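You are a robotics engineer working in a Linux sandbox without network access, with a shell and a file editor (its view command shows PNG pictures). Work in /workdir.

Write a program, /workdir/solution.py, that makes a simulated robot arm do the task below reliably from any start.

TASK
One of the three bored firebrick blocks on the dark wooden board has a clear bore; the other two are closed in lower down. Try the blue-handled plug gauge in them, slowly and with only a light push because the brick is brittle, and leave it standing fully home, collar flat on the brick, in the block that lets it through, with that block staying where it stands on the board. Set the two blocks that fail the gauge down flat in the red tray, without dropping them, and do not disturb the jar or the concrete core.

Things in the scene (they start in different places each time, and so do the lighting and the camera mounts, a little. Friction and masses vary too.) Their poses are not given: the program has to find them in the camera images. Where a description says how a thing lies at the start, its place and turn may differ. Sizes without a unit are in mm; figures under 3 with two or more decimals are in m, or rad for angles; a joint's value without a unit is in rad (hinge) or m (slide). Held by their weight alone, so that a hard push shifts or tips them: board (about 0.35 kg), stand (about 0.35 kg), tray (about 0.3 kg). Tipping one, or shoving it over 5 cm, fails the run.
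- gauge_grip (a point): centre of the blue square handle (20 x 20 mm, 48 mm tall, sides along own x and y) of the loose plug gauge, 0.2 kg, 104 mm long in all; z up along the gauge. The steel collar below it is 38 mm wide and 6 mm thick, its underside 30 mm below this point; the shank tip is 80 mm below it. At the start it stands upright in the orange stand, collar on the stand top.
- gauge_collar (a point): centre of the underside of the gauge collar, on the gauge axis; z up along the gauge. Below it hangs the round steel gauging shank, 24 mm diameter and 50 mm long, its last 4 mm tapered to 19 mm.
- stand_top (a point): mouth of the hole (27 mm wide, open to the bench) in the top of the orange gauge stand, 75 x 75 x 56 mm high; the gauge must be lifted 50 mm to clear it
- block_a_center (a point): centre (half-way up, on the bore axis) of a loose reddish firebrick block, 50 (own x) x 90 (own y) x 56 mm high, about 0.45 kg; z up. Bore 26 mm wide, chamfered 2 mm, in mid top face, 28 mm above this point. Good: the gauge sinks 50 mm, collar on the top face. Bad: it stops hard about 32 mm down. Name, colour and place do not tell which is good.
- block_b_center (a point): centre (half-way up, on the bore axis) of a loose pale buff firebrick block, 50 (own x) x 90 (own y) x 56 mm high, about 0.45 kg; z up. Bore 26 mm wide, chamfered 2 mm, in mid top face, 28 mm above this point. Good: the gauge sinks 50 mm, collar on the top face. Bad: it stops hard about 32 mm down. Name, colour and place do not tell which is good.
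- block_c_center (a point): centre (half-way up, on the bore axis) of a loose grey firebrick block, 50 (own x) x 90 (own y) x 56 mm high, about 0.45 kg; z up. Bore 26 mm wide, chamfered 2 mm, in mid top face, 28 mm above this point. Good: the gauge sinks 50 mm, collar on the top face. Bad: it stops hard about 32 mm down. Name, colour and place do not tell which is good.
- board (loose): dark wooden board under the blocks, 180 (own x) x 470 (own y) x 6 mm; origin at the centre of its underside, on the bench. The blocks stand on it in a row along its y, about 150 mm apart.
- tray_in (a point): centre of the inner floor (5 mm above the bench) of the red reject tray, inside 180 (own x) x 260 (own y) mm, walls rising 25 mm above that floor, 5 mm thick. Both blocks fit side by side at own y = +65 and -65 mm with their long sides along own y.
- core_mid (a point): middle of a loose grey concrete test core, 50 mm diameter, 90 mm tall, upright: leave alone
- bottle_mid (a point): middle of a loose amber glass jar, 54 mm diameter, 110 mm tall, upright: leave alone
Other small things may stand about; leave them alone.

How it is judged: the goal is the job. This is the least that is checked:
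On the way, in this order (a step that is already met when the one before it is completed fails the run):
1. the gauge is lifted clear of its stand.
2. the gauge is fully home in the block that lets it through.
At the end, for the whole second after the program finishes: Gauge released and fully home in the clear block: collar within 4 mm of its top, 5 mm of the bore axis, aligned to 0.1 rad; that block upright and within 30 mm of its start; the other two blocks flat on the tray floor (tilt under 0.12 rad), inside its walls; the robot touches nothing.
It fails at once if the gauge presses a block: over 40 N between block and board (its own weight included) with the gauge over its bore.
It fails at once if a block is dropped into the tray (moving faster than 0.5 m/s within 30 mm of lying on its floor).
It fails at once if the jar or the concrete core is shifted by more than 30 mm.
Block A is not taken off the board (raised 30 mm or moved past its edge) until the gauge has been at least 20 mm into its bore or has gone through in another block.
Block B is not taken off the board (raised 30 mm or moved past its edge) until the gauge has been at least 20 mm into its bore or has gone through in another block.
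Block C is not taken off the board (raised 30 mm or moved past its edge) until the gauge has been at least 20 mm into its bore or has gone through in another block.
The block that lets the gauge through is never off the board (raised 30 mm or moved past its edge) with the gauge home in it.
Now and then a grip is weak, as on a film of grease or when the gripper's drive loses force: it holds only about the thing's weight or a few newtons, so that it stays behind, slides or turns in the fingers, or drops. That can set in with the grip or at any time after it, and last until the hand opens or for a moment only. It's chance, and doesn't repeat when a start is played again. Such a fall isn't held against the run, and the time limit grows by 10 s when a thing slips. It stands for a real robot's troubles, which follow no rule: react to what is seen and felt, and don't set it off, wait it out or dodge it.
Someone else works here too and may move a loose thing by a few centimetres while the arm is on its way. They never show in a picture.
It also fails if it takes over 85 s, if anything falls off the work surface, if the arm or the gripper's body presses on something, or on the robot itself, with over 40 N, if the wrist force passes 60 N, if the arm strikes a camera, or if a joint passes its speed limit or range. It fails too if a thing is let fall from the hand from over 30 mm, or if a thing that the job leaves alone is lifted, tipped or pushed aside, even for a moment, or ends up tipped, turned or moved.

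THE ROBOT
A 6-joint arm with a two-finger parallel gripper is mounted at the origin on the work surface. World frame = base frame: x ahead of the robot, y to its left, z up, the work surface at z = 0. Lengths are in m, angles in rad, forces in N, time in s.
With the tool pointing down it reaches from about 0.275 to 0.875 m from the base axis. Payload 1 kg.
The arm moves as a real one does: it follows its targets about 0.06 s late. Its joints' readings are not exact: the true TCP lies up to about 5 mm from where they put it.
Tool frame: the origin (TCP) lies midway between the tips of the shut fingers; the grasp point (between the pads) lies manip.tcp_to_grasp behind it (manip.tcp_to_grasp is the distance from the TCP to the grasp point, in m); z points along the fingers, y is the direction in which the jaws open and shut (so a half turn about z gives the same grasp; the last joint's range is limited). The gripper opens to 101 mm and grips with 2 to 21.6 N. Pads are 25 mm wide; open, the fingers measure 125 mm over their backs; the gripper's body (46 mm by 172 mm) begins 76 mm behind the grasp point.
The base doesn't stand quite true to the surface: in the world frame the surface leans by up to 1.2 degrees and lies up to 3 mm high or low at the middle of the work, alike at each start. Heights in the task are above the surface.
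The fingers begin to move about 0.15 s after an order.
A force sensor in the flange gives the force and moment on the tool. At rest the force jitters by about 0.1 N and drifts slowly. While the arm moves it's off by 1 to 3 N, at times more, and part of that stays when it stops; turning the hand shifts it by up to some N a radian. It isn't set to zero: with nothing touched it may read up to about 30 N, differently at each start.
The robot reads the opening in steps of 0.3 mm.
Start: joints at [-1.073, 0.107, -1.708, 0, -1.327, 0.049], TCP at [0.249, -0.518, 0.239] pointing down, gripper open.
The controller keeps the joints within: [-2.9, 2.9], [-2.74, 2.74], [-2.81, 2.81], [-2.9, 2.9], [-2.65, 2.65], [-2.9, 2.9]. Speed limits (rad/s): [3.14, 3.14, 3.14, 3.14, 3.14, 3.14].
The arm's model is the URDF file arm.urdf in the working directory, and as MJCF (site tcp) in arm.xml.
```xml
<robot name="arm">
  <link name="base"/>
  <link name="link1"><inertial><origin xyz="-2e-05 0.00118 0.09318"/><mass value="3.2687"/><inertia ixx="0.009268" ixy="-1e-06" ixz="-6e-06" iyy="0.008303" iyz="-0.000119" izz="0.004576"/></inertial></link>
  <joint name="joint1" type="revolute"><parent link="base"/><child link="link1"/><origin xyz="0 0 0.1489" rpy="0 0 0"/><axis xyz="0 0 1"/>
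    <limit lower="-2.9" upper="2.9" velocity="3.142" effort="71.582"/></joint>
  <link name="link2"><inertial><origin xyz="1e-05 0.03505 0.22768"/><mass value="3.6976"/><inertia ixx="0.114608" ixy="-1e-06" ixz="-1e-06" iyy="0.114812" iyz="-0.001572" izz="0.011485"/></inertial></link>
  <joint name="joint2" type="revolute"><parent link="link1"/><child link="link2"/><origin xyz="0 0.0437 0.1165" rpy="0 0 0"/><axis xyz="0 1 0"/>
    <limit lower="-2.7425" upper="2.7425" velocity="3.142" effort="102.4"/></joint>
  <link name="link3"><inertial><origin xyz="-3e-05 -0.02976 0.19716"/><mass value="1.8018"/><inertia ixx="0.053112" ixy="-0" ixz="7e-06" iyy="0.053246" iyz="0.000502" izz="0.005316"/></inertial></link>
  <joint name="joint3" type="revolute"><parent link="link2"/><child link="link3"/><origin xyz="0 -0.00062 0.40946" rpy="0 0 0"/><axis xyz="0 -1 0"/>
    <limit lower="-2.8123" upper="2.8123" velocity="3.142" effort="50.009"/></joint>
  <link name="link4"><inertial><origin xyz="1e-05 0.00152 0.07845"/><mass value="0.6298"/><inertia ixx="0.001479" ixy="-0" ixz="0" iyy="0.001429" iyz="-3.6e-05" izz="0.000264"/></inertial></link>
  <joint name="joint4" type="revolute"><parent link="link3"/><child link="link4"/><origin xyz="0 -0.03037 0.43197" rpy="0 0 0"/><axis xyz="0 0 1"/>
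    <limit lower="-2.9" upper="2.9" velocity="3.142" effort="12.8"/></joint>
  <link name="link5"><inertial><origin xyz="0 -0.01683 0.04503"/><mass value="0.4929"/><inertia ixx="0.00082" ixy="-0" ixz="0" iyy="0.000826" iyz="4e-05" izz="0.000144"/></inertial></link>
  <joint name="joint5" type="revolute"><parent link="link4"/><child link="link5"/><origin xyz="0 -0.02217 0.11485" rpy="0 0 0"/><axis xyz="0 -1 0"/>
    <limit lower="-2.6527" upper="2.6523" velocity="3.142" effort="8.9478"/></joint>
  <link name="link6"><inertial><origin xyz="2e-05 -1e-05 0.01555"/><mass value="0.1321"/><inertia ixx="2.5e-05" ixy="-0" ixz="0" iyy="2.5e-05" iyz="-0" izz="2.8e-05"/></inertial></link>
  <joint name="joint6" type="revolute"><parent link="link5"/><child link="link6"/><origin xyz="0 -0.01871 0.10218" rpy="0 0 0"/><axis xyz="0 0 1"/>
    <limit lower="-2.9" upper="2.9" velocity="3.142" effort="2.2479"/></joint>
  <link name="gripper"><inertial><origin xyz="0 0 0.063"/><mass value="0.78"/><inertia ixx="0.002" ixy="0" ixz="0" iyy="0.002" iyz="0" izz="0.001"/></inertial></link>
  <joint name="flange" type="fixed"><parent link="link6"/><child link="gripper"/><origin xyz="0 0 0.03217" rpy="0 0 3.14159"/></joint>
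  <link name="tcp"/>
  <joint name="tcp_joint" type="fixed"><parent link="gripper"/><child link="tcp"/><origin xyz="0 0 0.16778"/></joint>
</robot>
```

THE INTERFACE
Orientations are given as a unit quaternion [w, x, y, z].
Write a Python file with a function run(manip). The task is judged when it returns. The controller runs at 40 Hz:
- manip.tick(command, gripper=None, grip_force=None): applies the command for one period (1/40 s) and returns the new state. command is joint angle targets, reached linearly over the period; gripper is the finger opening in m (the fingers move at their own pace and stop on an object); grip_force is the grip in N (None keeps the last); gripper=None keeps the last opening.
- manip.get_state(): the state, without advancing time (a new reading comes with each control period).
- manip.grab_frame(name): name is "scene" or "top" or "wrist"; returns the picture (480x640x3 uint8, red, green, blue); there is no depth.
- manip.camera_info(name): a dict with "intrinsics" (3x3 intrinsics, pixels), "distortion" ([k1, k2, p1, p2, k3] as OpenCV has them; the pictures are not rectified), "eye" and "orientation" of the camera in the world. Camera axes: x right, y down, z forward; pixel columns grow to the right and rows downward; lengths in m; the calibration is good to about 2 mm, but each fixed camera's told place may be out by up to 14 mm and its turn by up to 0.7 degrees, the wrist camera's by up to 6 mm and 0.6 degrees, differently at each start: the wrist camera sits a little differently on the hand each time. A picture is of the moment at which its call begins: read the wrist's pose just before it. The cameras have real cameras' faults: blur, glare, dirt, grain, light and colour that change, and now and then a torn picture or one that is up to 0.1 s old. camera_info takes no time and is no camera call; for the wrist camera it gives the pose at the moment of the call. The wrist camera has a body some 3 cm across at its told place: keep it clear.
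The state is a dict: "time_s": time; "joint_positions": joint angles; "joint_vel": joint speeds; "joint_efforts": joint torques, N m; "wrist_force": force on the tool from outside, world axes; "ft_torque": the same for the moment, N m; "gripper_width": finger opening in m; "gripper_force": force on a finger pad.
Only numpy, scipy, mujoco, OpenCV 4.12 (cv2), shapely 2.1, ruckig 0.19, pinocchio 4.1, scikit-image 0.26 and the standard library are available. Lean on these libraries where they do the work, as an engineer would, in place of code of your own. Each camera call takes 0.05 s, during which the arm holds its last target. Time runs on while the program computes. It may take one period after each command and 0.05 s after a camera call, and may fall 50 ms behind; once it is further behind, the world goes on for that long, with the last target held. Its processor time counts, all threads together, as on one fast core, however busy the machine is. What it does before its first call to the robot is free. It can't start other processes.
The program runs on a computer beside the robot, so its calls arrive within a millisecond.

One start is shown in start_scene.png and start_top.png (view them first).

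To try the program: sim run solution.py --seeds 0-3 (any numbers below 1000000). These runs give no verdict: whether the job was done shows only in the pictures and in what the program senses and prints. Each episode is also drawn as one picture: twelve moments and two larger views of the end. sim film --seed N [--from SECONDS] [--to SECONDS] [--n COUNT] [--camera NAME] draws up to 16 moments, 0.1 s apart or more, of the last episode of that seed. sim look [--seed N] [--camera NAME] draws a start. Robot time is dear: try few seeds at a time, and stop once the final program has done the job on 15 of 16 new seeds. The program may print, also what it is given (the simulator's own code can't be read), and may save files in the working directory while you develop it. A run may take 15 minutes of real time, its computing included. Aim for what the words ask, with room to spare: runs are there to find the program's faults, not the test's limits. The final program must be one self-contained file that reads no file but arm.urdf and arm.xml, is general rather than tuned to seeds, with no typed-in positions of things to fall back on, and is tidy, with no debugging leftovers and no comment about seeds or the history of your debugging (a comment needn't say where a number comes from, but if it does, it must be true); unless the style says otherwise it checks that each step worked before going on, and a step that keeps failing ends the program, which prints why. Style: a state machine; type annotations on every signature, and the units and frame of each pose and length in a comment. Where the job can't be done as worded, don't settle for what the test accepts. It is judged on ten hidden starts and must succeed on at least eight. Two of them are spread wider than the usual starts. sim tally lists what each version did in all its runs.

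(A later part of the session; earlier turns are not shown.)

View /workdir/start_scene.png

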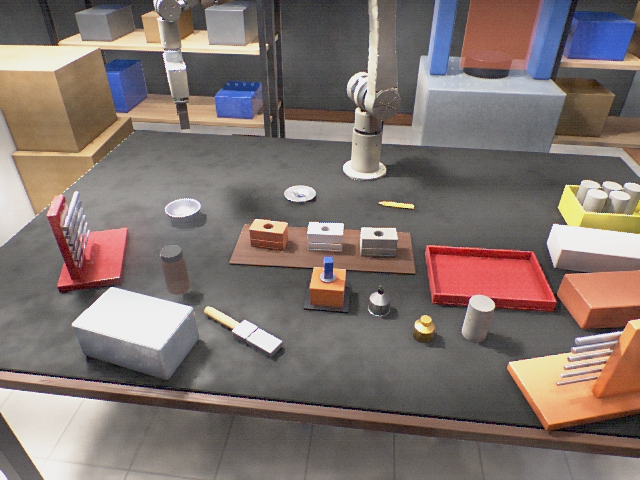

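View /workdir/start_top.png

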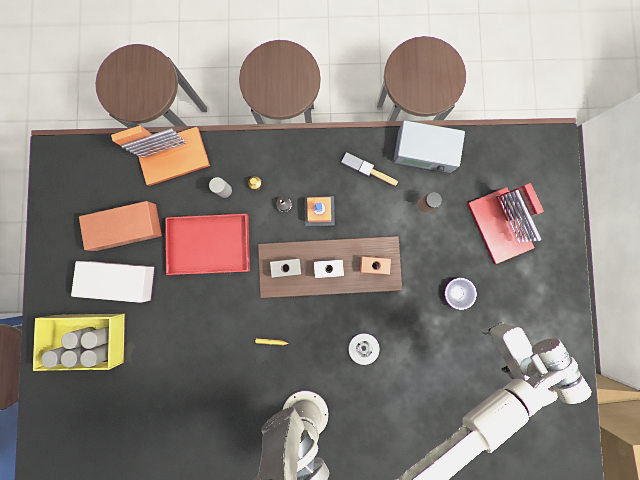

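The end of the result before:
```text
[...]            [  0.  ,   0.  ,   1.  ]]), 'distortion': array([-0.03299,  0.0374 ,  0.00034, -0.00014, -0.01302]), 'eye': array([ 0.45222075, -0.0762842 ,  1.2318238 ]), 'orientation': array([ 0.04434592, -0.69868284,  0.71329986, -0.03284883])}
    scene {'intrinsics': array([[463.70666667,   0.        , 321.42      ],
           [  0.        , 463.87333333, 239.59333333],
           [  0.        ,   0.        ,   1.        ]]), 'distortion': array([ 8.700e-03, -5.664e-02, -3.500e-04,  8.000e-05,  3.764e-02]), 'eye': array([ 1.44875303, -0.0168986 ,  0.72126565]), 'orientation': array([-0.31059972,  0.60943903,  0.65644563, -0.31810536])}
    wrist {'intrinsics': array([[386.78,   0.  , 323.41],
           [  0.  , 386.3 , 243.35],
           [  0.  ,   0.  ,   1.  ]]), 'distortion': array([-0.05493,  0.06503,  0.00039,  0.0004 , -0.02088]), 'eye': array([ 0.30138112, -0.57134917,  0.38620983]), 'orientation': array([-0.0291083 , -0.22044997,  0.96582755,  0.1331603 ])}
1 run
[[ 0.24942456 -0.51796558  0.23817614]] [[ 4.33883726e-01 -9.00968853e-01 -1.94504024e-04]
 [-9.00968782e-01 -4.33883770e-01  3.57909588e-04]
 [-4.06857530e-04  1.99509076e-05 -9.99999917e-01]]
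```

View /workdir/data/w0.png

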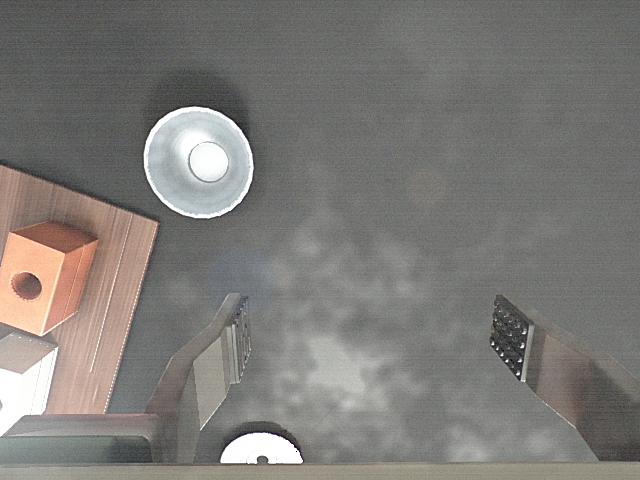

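```bash
cd /workdir; cat > dev/e1.py <<'E'
import numpy as np, cv2, mujoco, pickle
from scipy.spatial.transform import Rotation as Rot
m=mujoco.MjModel.from_xml_path('arm.xml');d=mujoco.MjData(m)
def fk(q):
    d.qpos[:]=q;mujoco.mj_kinematics(m,d);return d.site_xpos[0].copy(),d.site_xmat[0].reshape(3,3).copy()
def ik(p,R,q):
    q=q.copy();J=np.zeros((6,6))
    for _ in range(20):
        a,B=fk(q);e=np.r_[p-a,Rot.from_matrix(R@B.T).as_rotvec()]
        if np.abs(e).max()<1e-6:break
        mujoco.mj_comPos(m,d);mujoco.mj_jacSite(m,d,J[:3],J[3:],0);q+=np.linalg.solve(J,e)
    return q
def down(y): return Rot.from_euler('z',y).as_matrix()@np.diag([1,-1,-1.])
def run(manip):
    S={'q':manip.get_state()['joint_positions'].copy()};log=[];pics=[]
    S['p'],R=fk(S['q']);S['y']=np.arctan2(R[1,0],R[0,0])
    def tick(g=None,f=None):
        s=manip.tick(S['q'],g,f);log.append((S['q'].copy(),s))
    def move(p,y,T):
        p=np.array(p);p0,y0=S['p'],S['y'];n=int(T*40)
        for i in range(1,n+1):
            u=i/n;u=u**3*(10-15*u+6*u*u);S['q']=ik(p0+(p-p0)*u,down(y0+(y-y0)*u),S['q']);tick()
        S['p'],S['y']=p,y
        for i in range(10):tick()
    def snap(c='wrist',n=2):
        for i in range(n):
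            s=manip.get_state();inf=manip.camera_info(c);pics.append((c,s,inf,manip.grab_frame(c)))
    snap('top',4);snap('scene')
    i=manip.camera_info('top');R=Rot.from_quat(i['orientation'],scalar_first=True).as_matrix()
    def pix(u,v,z):
        r=R@np.r_[cv2.undistortPoints(np.array([[[u,v]]],float),i['intrinsics'],i['distortion'])[0,0],1];return i['eye']+r*(z-i['eye'][2])/r[2]
    A=pix(405,264,.062);B=pix(360,264,.062);C=pix(309,272,.062);G=pix(362,207,.11);T=pix(225,276,.03)
    print(A,B,C,G,T)
    h=np.pi/2
    move([A[0],A[1],.2],-h,1.5);snap()
    move([B[0],B[1],.2],-h,1);snap()
    move([B[0],B[1],.12],-h,.8);snap()
    move([C[0],C[1],.2],-h,1);snap()
    move([T[0],T[1],.2],-h,1.2);snap()
    move([B[0],B[1],.3],0,1.6);snap()
    move([B[0],B[1],.2],0,.8);snap()
    move([B[0],B[1],.2],h,1.4);snap()
    move([G[0],G[1],.2],0,1.4);snap()
    move([G[0],G[1],.14],0,.8);snap()
    for k in range(25):tick(.05)
    snap()
    for k in range(25):tick(0.)
    snap()
    pickle.dump((log,pics),open('data/e1.pkl','wb'))
E
sim run dev/e1.py --seeds 1; python3 -c "
import pickle,cv2,numpy as np
log,pics=pickle.load(open('data/e1.pkl','rb'))
w=[p[3][:,:,::-1] for p in pics if p[0]=='wrist'][::2]
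for k in range(2):
  a=w[6*k:6*k+6]
  cv2.imwrite(f'pics/m{k}.png',np.vstack([np.hstack(a[:3]),np.hstack(a[3:])]))
"
```

View /workdir/pics/m0.png

View /workdir/pics/m1.png

```text
seed 1: ran (18.05 s)
  peaks (forces smoothed over 0.04 s; joint_speed as a share of its limit): {'wrist_N': 1.18, 'joint_speed': 0.93}
  printed:
    [ 0.48262604 -0.32222175  0.062     ] [ 0.48562742 -0.17923483  0.062     ] [ 0.46355951 -0.01643582  0.062     ] [ 0.66051154 -0.1867273   0.11      ] [0.45608178 0.26155582 0.03      ]
seed 1 drawn, picture: /workdir/pics/film_2_1.png
1 run
```

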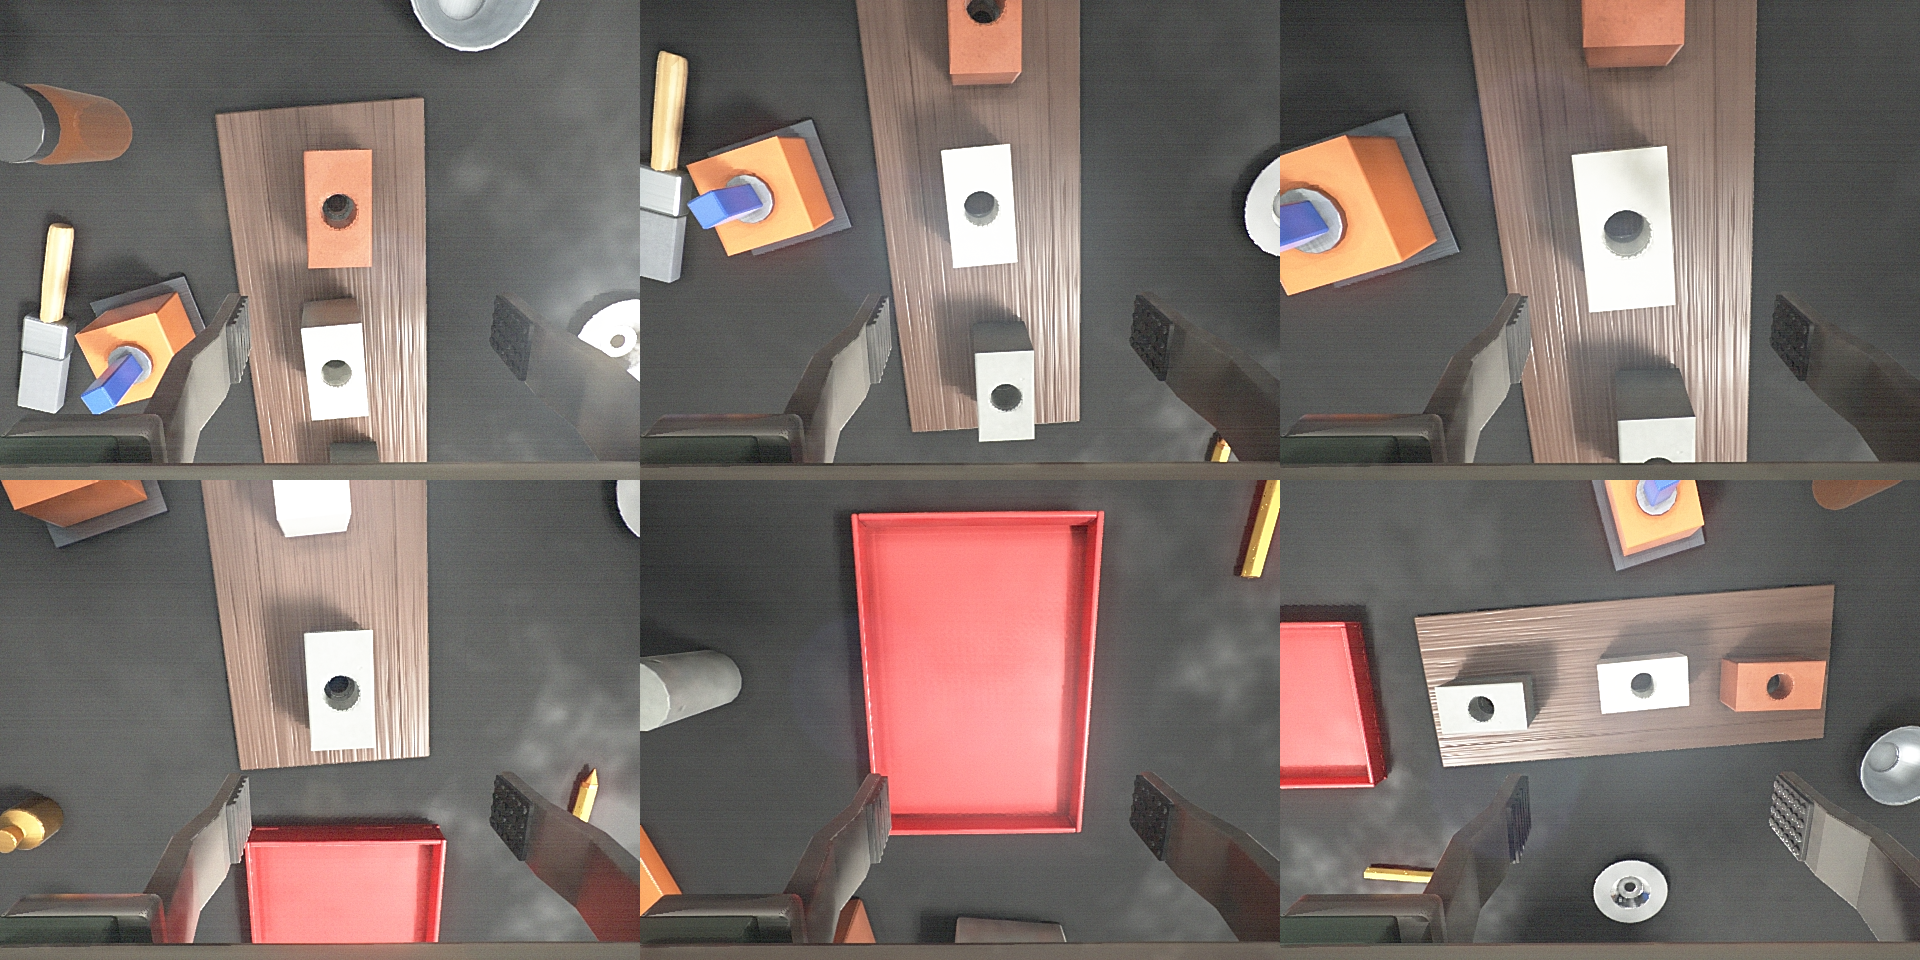

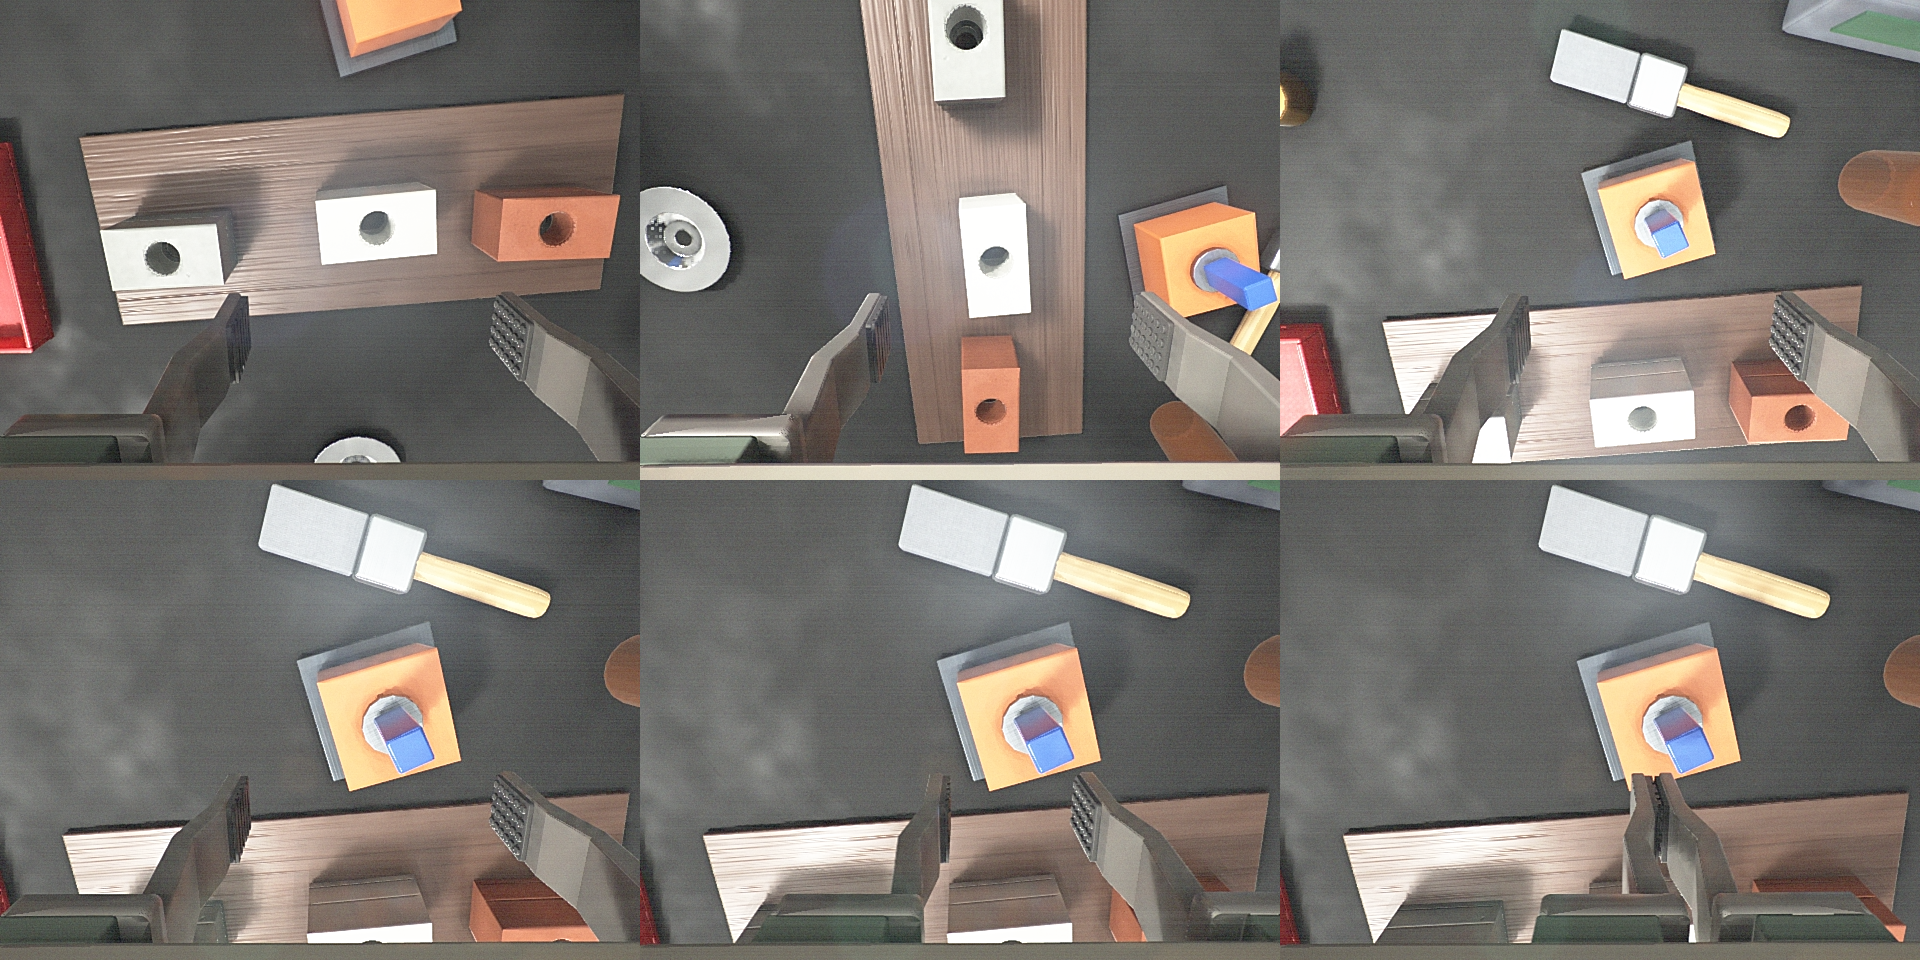

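```bash
cd /workdir; mkdir -p data/top data/wr data/sc; for s in $(seq 1 48); do sim look --seed $s --camera top >/dev/null; cp pics/look_$s.png data/top/$s.png; done; for s in $(seq 1 24); do sim look --seed $s --camera wrist >/dev/null; cp pics/look_$s.png data/wr/$s.png; done; rm pics/look_*; python3 -c "
import cv2,numpy as np,pickle
a=[cv2.resize(cv2.imread(f'data/wr/{i}.png'),(320,240),interpolation=cv2.INTER_AREA) for i in range(1,25)]
cv2.imwrite('pics/m0.png',np.vstack([np.hstack(a[6*k:6*k+6]) for k in range(4)]))
a=[cv2.imread(f'data/top/{i}.png')[130:370,140:460] for i in range(13,49)]
cv2.imwrite('pics/m1.png',np.vstack([np.hstack(a[6*k:6*k+6]) for k in range(6)]))
log,pics=pickle.load(open('data/e1.pkl','rb'))
w=[p[3][:,:,::-1] for p in pics if p[0]=='wrist'][::2]
c=[w[2][130:330,250:450],w[0][110:310,240:440],w[9][130:330,280:480]]
cv2.imwrite('pics/m2.png',cv2.resize(np.hstack(c),None,fx=3,fy=3,interpolation=cv2.INTER_CUBIC))
import sys;sys.path.insert(0,'dev');from e1 import *
for c,s,i,_ in pics[5::4]:
  p,R=fk(s['joint_positions']);C=Rot.from_quat(i['orientation'],scalar_first=True).as_matrix()
  print((R.T@(i['eye']-p)*1e3).round(2),Rot.from_matrix(R.T@C).as_euler('ZYX',degrees=True).round(2),s['wrist_force'].round(2),(p*1e3).round(1))
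q=np.array([l[0] for l in log]);a=np.array([l[1]['joint_positions'] for l in log]);print((q-a)[[69,119,161,211,269]].round(4))
print([round(l[1]['gripper_width'],4) for l in log[-50:]])
"
```

View /workdir/pics/m0.png

View /workdir/pics/m1.png

View /workdir/pics/m2.png

```text
[   68.06 -1298.35  -479.43] [-157.99    1.05   52.91] [ 0.99 -6.9  -3.53] [ 250.2 -517.4  238.4]
[  70.69  -23.29 -147.95] [ 89.98   0.   -15.62] [-1.12 -7.29 -3.06] [ 485.6 -179.3  200.1]
[  70.69  -23.3  -147.96] [ 89.98   0.   -15.62] [-1.31 -7.66 -3.23] [463.3 -16.4 199.8]
[  70.7   -23.31 -147.95] [ 89.98   0.   -15.61] [ 3.04 -1.63 -2.81] [ 485.3 -179.3  300.1]
[  70.68  -23.3  -147.95] [ 89.98   0.   -15.62] [-2.75  2.11 -2.96] [ 485.8 -179.2  200.1]
[  70.7   -23.31 -147.94] [ 89.98   0.   -15.62] [ 2.98 -1.51 -3.49] [ 660.4 -186.8  139.8]
[  70.69  -23.31 -147.96] [ 89.98   0.   -15.61] [ 2.43 -1.52 -3.02] [ 660.4 -186.7  139.7]
[[-0.0001  0.0005  0.0002 -0.0001  0.0001 -0.    ]
 [ 0.0001  0.0007 -0.      0.0003  0.     -0.0001]
 [ 0.0002 -0.0006  0.0004  0.     -0.0003 -0.0001]
 [ 0.      0.0006  0.0008 -0.0001  0.     -0.0001]
 [ 0.0004 -0.0007  0.0003  0.0002  0.0002 -0.0001]]
[0.1007, 0.1007, 0.1007, 0.1007, 0.1007, 0.1007, 0.0996, 0.0977, 0.0949, 0.0919, 0.0886, 0.0853, 0.0817, 0.0784, 0.0748, 0.0712, 0.0676, 0.064, 0.0604, 0.0569, 0.0541, 0.0524, 0.0513, 0.0508, 0.0505, 0.05, 0.05, 0.05, 0.05, 0.05, 0.05, 0.0489, 0.0469, 0.0442, 0.0411, 0.0378, 0.0345, 0.0309, 0.0276, 0.024, 0.0204, 0.0168, 0.0132, 0.0097, 0.0061, 0.0036, 0.0022, 0.0014, 0.0008, 0.0006]
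```

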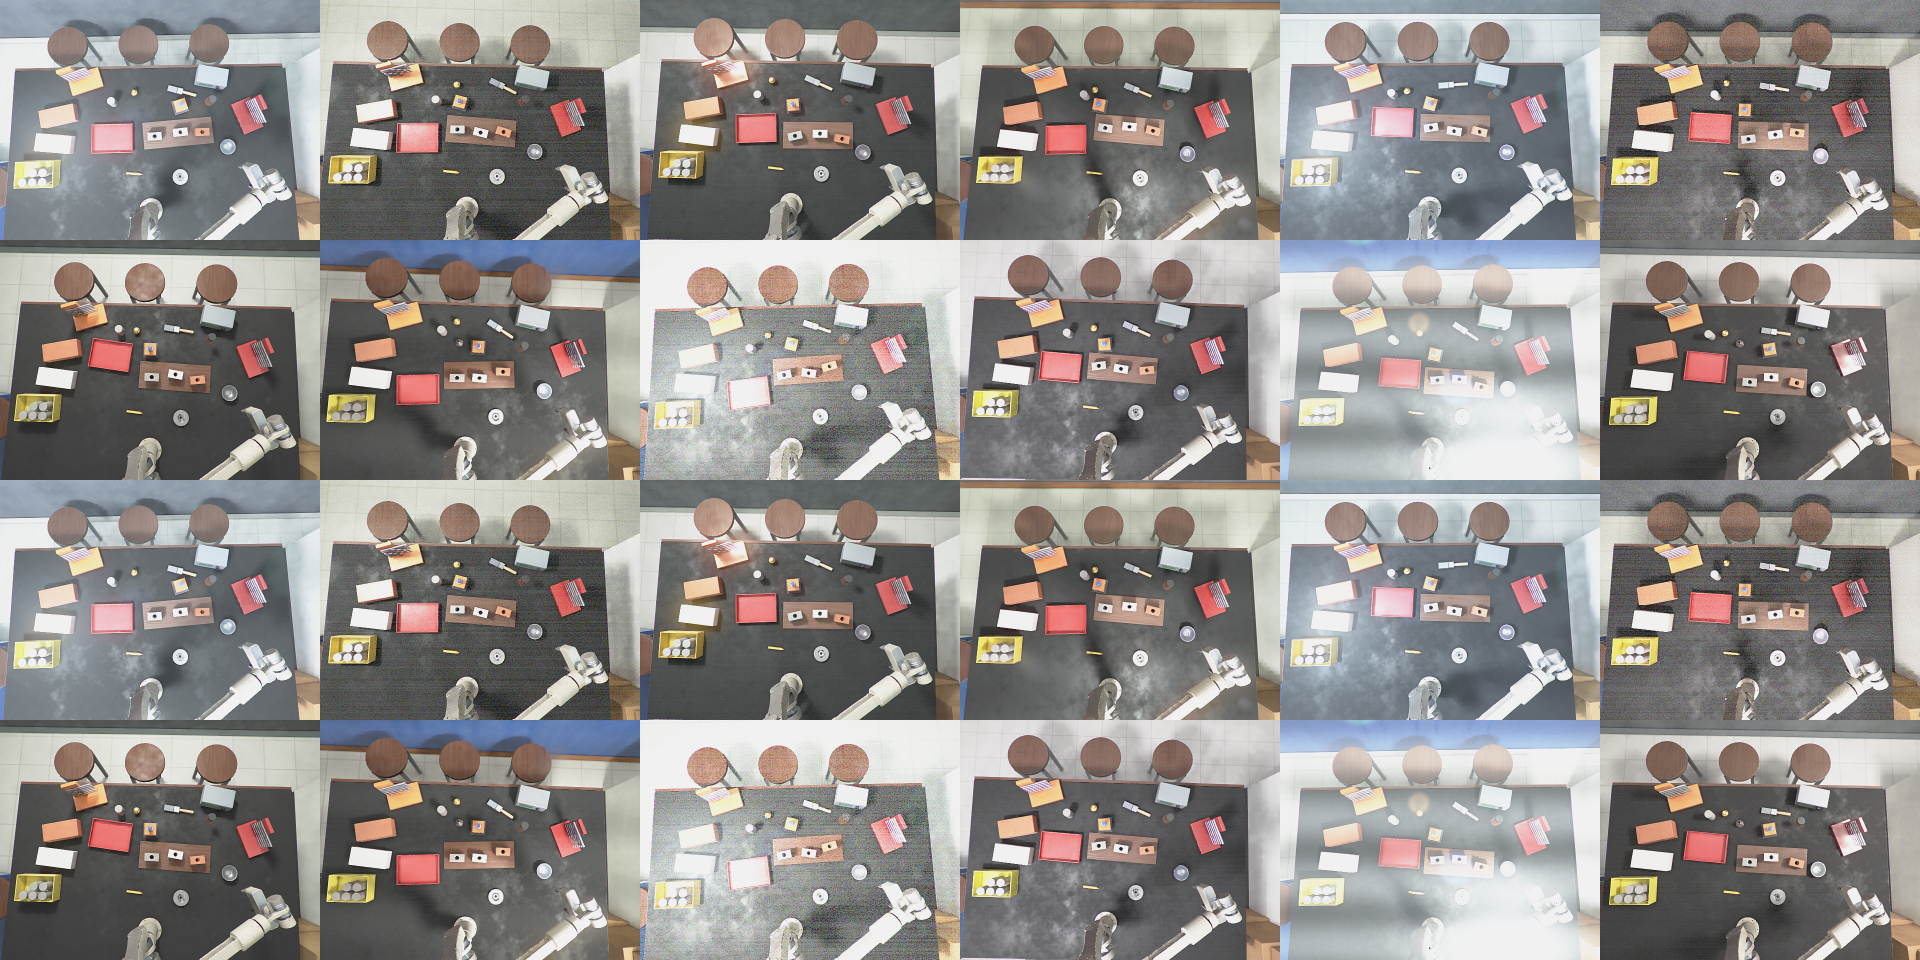

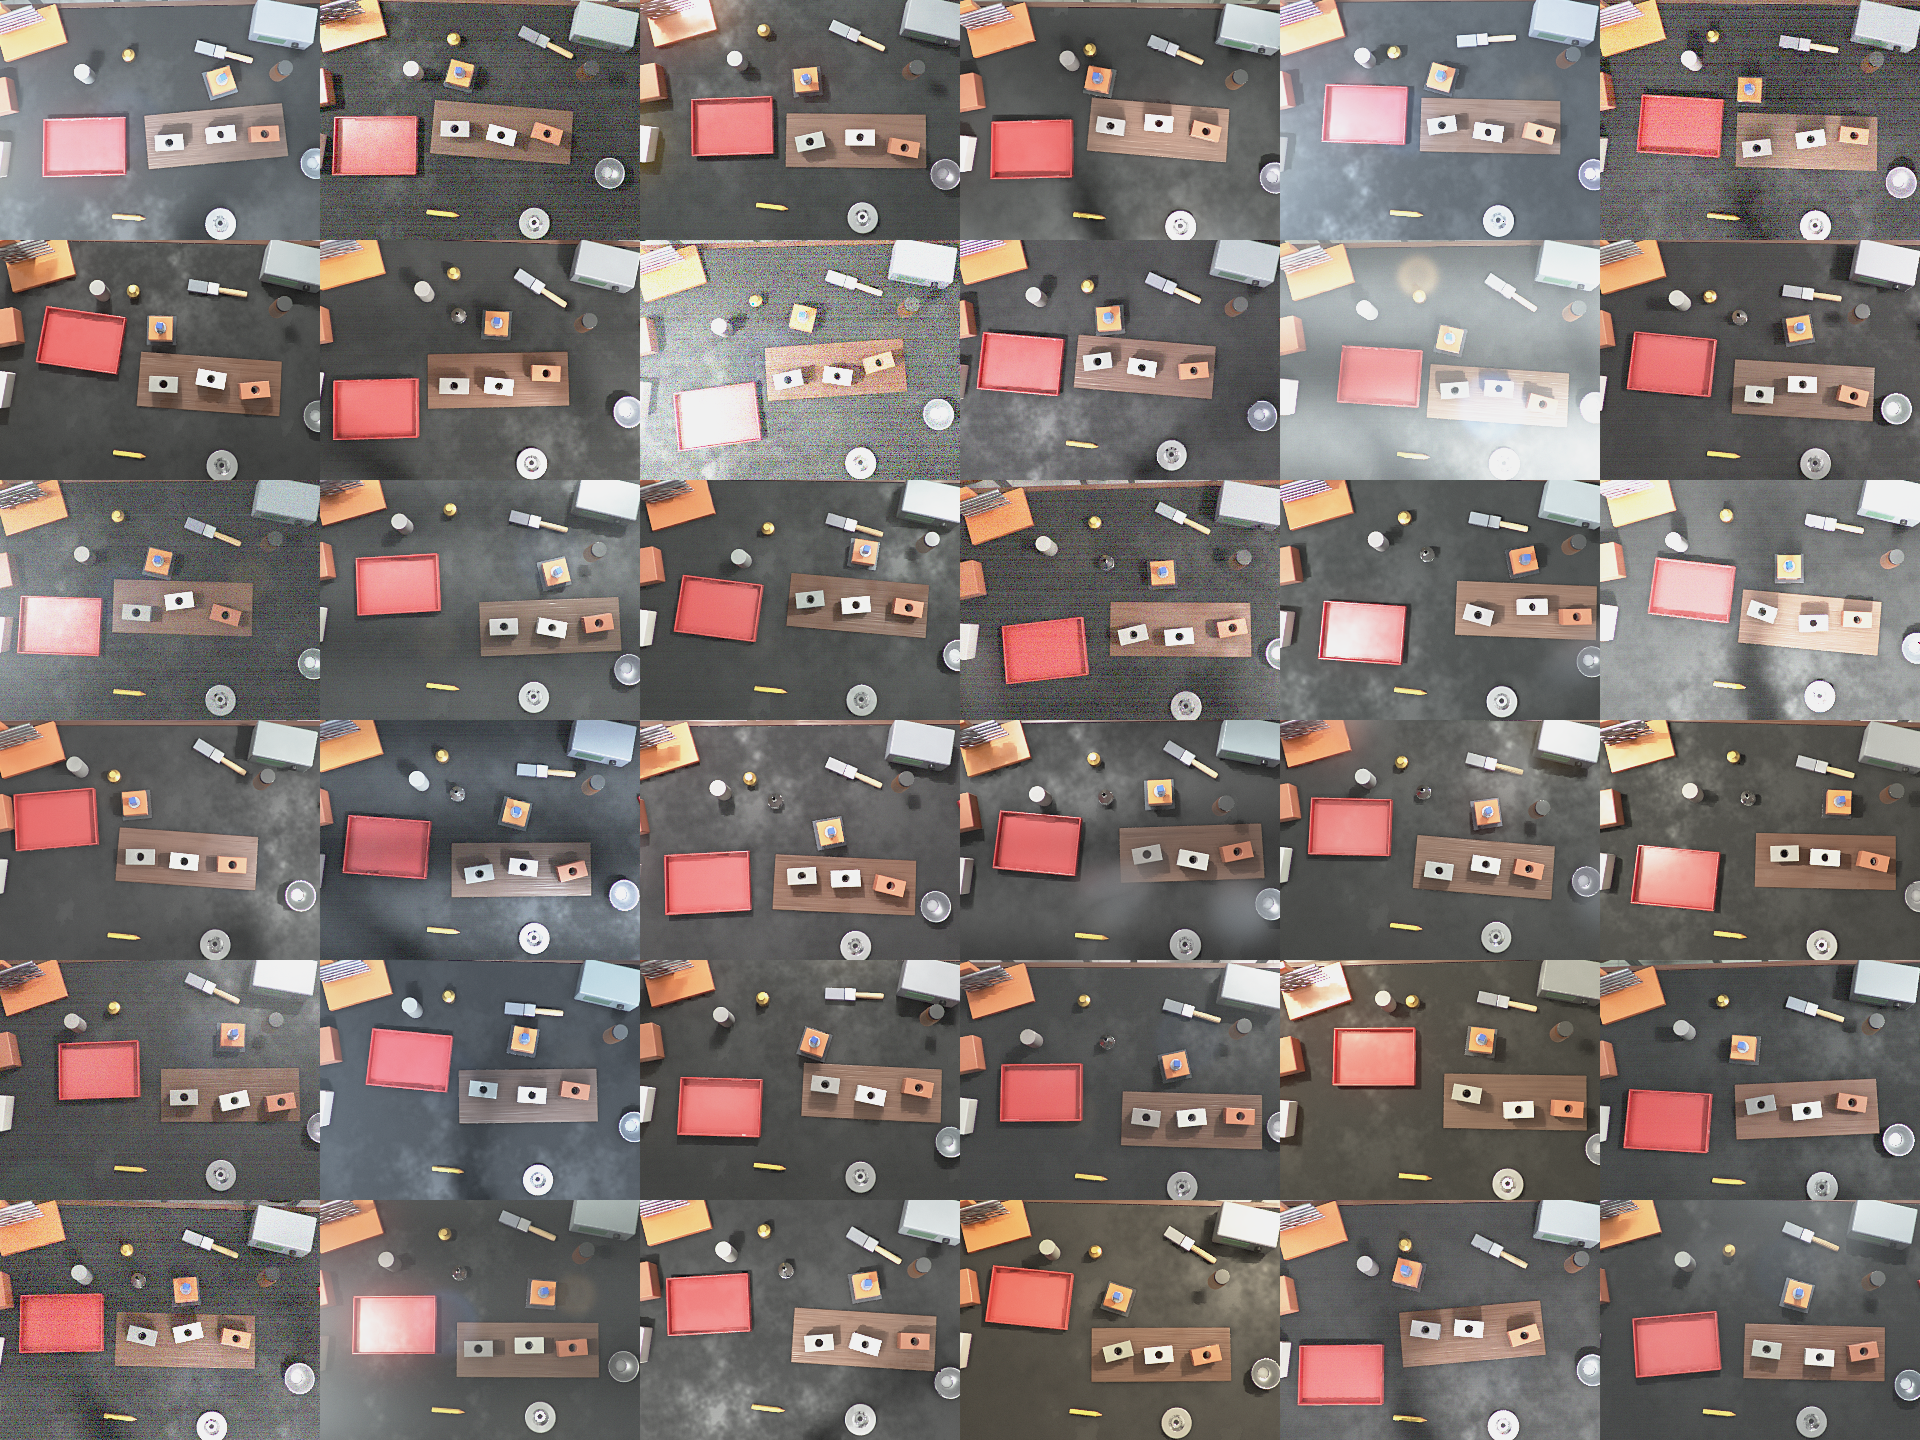

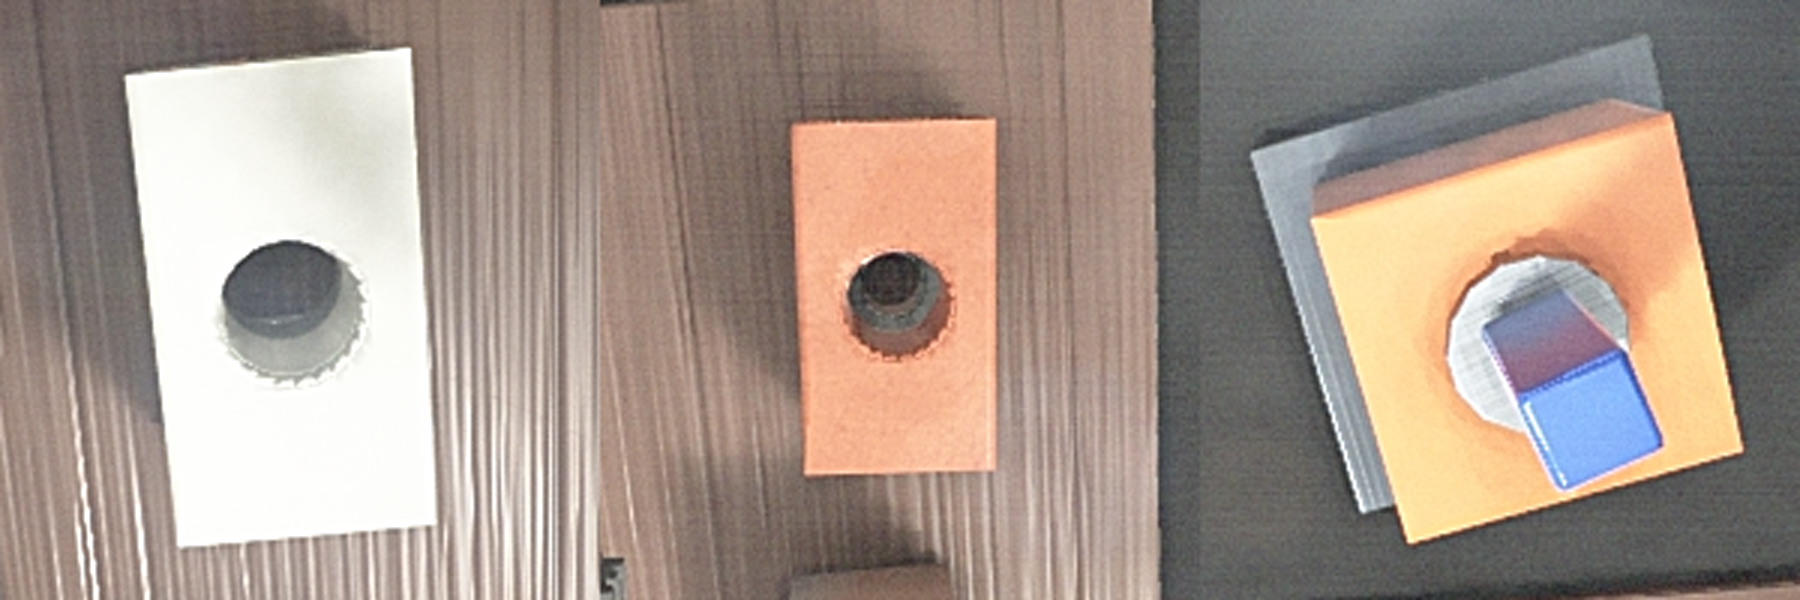

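```bash
cd /workdir; for s in $(seq 1 36); do cp data/top/$((s+12)).png data/top/$s.png; done; for s in $(seq 37 60); do f=$(sim look --seed $s --camera top | awk '{print $2}'); mv $f data/top/$s.png; done; for s in $(seq 1 24); do f=$(sim look --seed $s --camera wrist| awk '{print $2}'); mv $f data/wr/$s.png; done;  python3 -c "
import cv2,numpy as np,pickle
a=[cv2.resize(cv2.imread(f'data/wr/{i}.png'),(320,240),interpolation=cv2.INTER_NEAREST) for i in range(1,25)]
cv2.imwrite('pics/m0.png',np.vstack([np.hstack(a[6*k:6*k+6]) for k in range(4)]))
"
```

View /workdir/pics/m0.png

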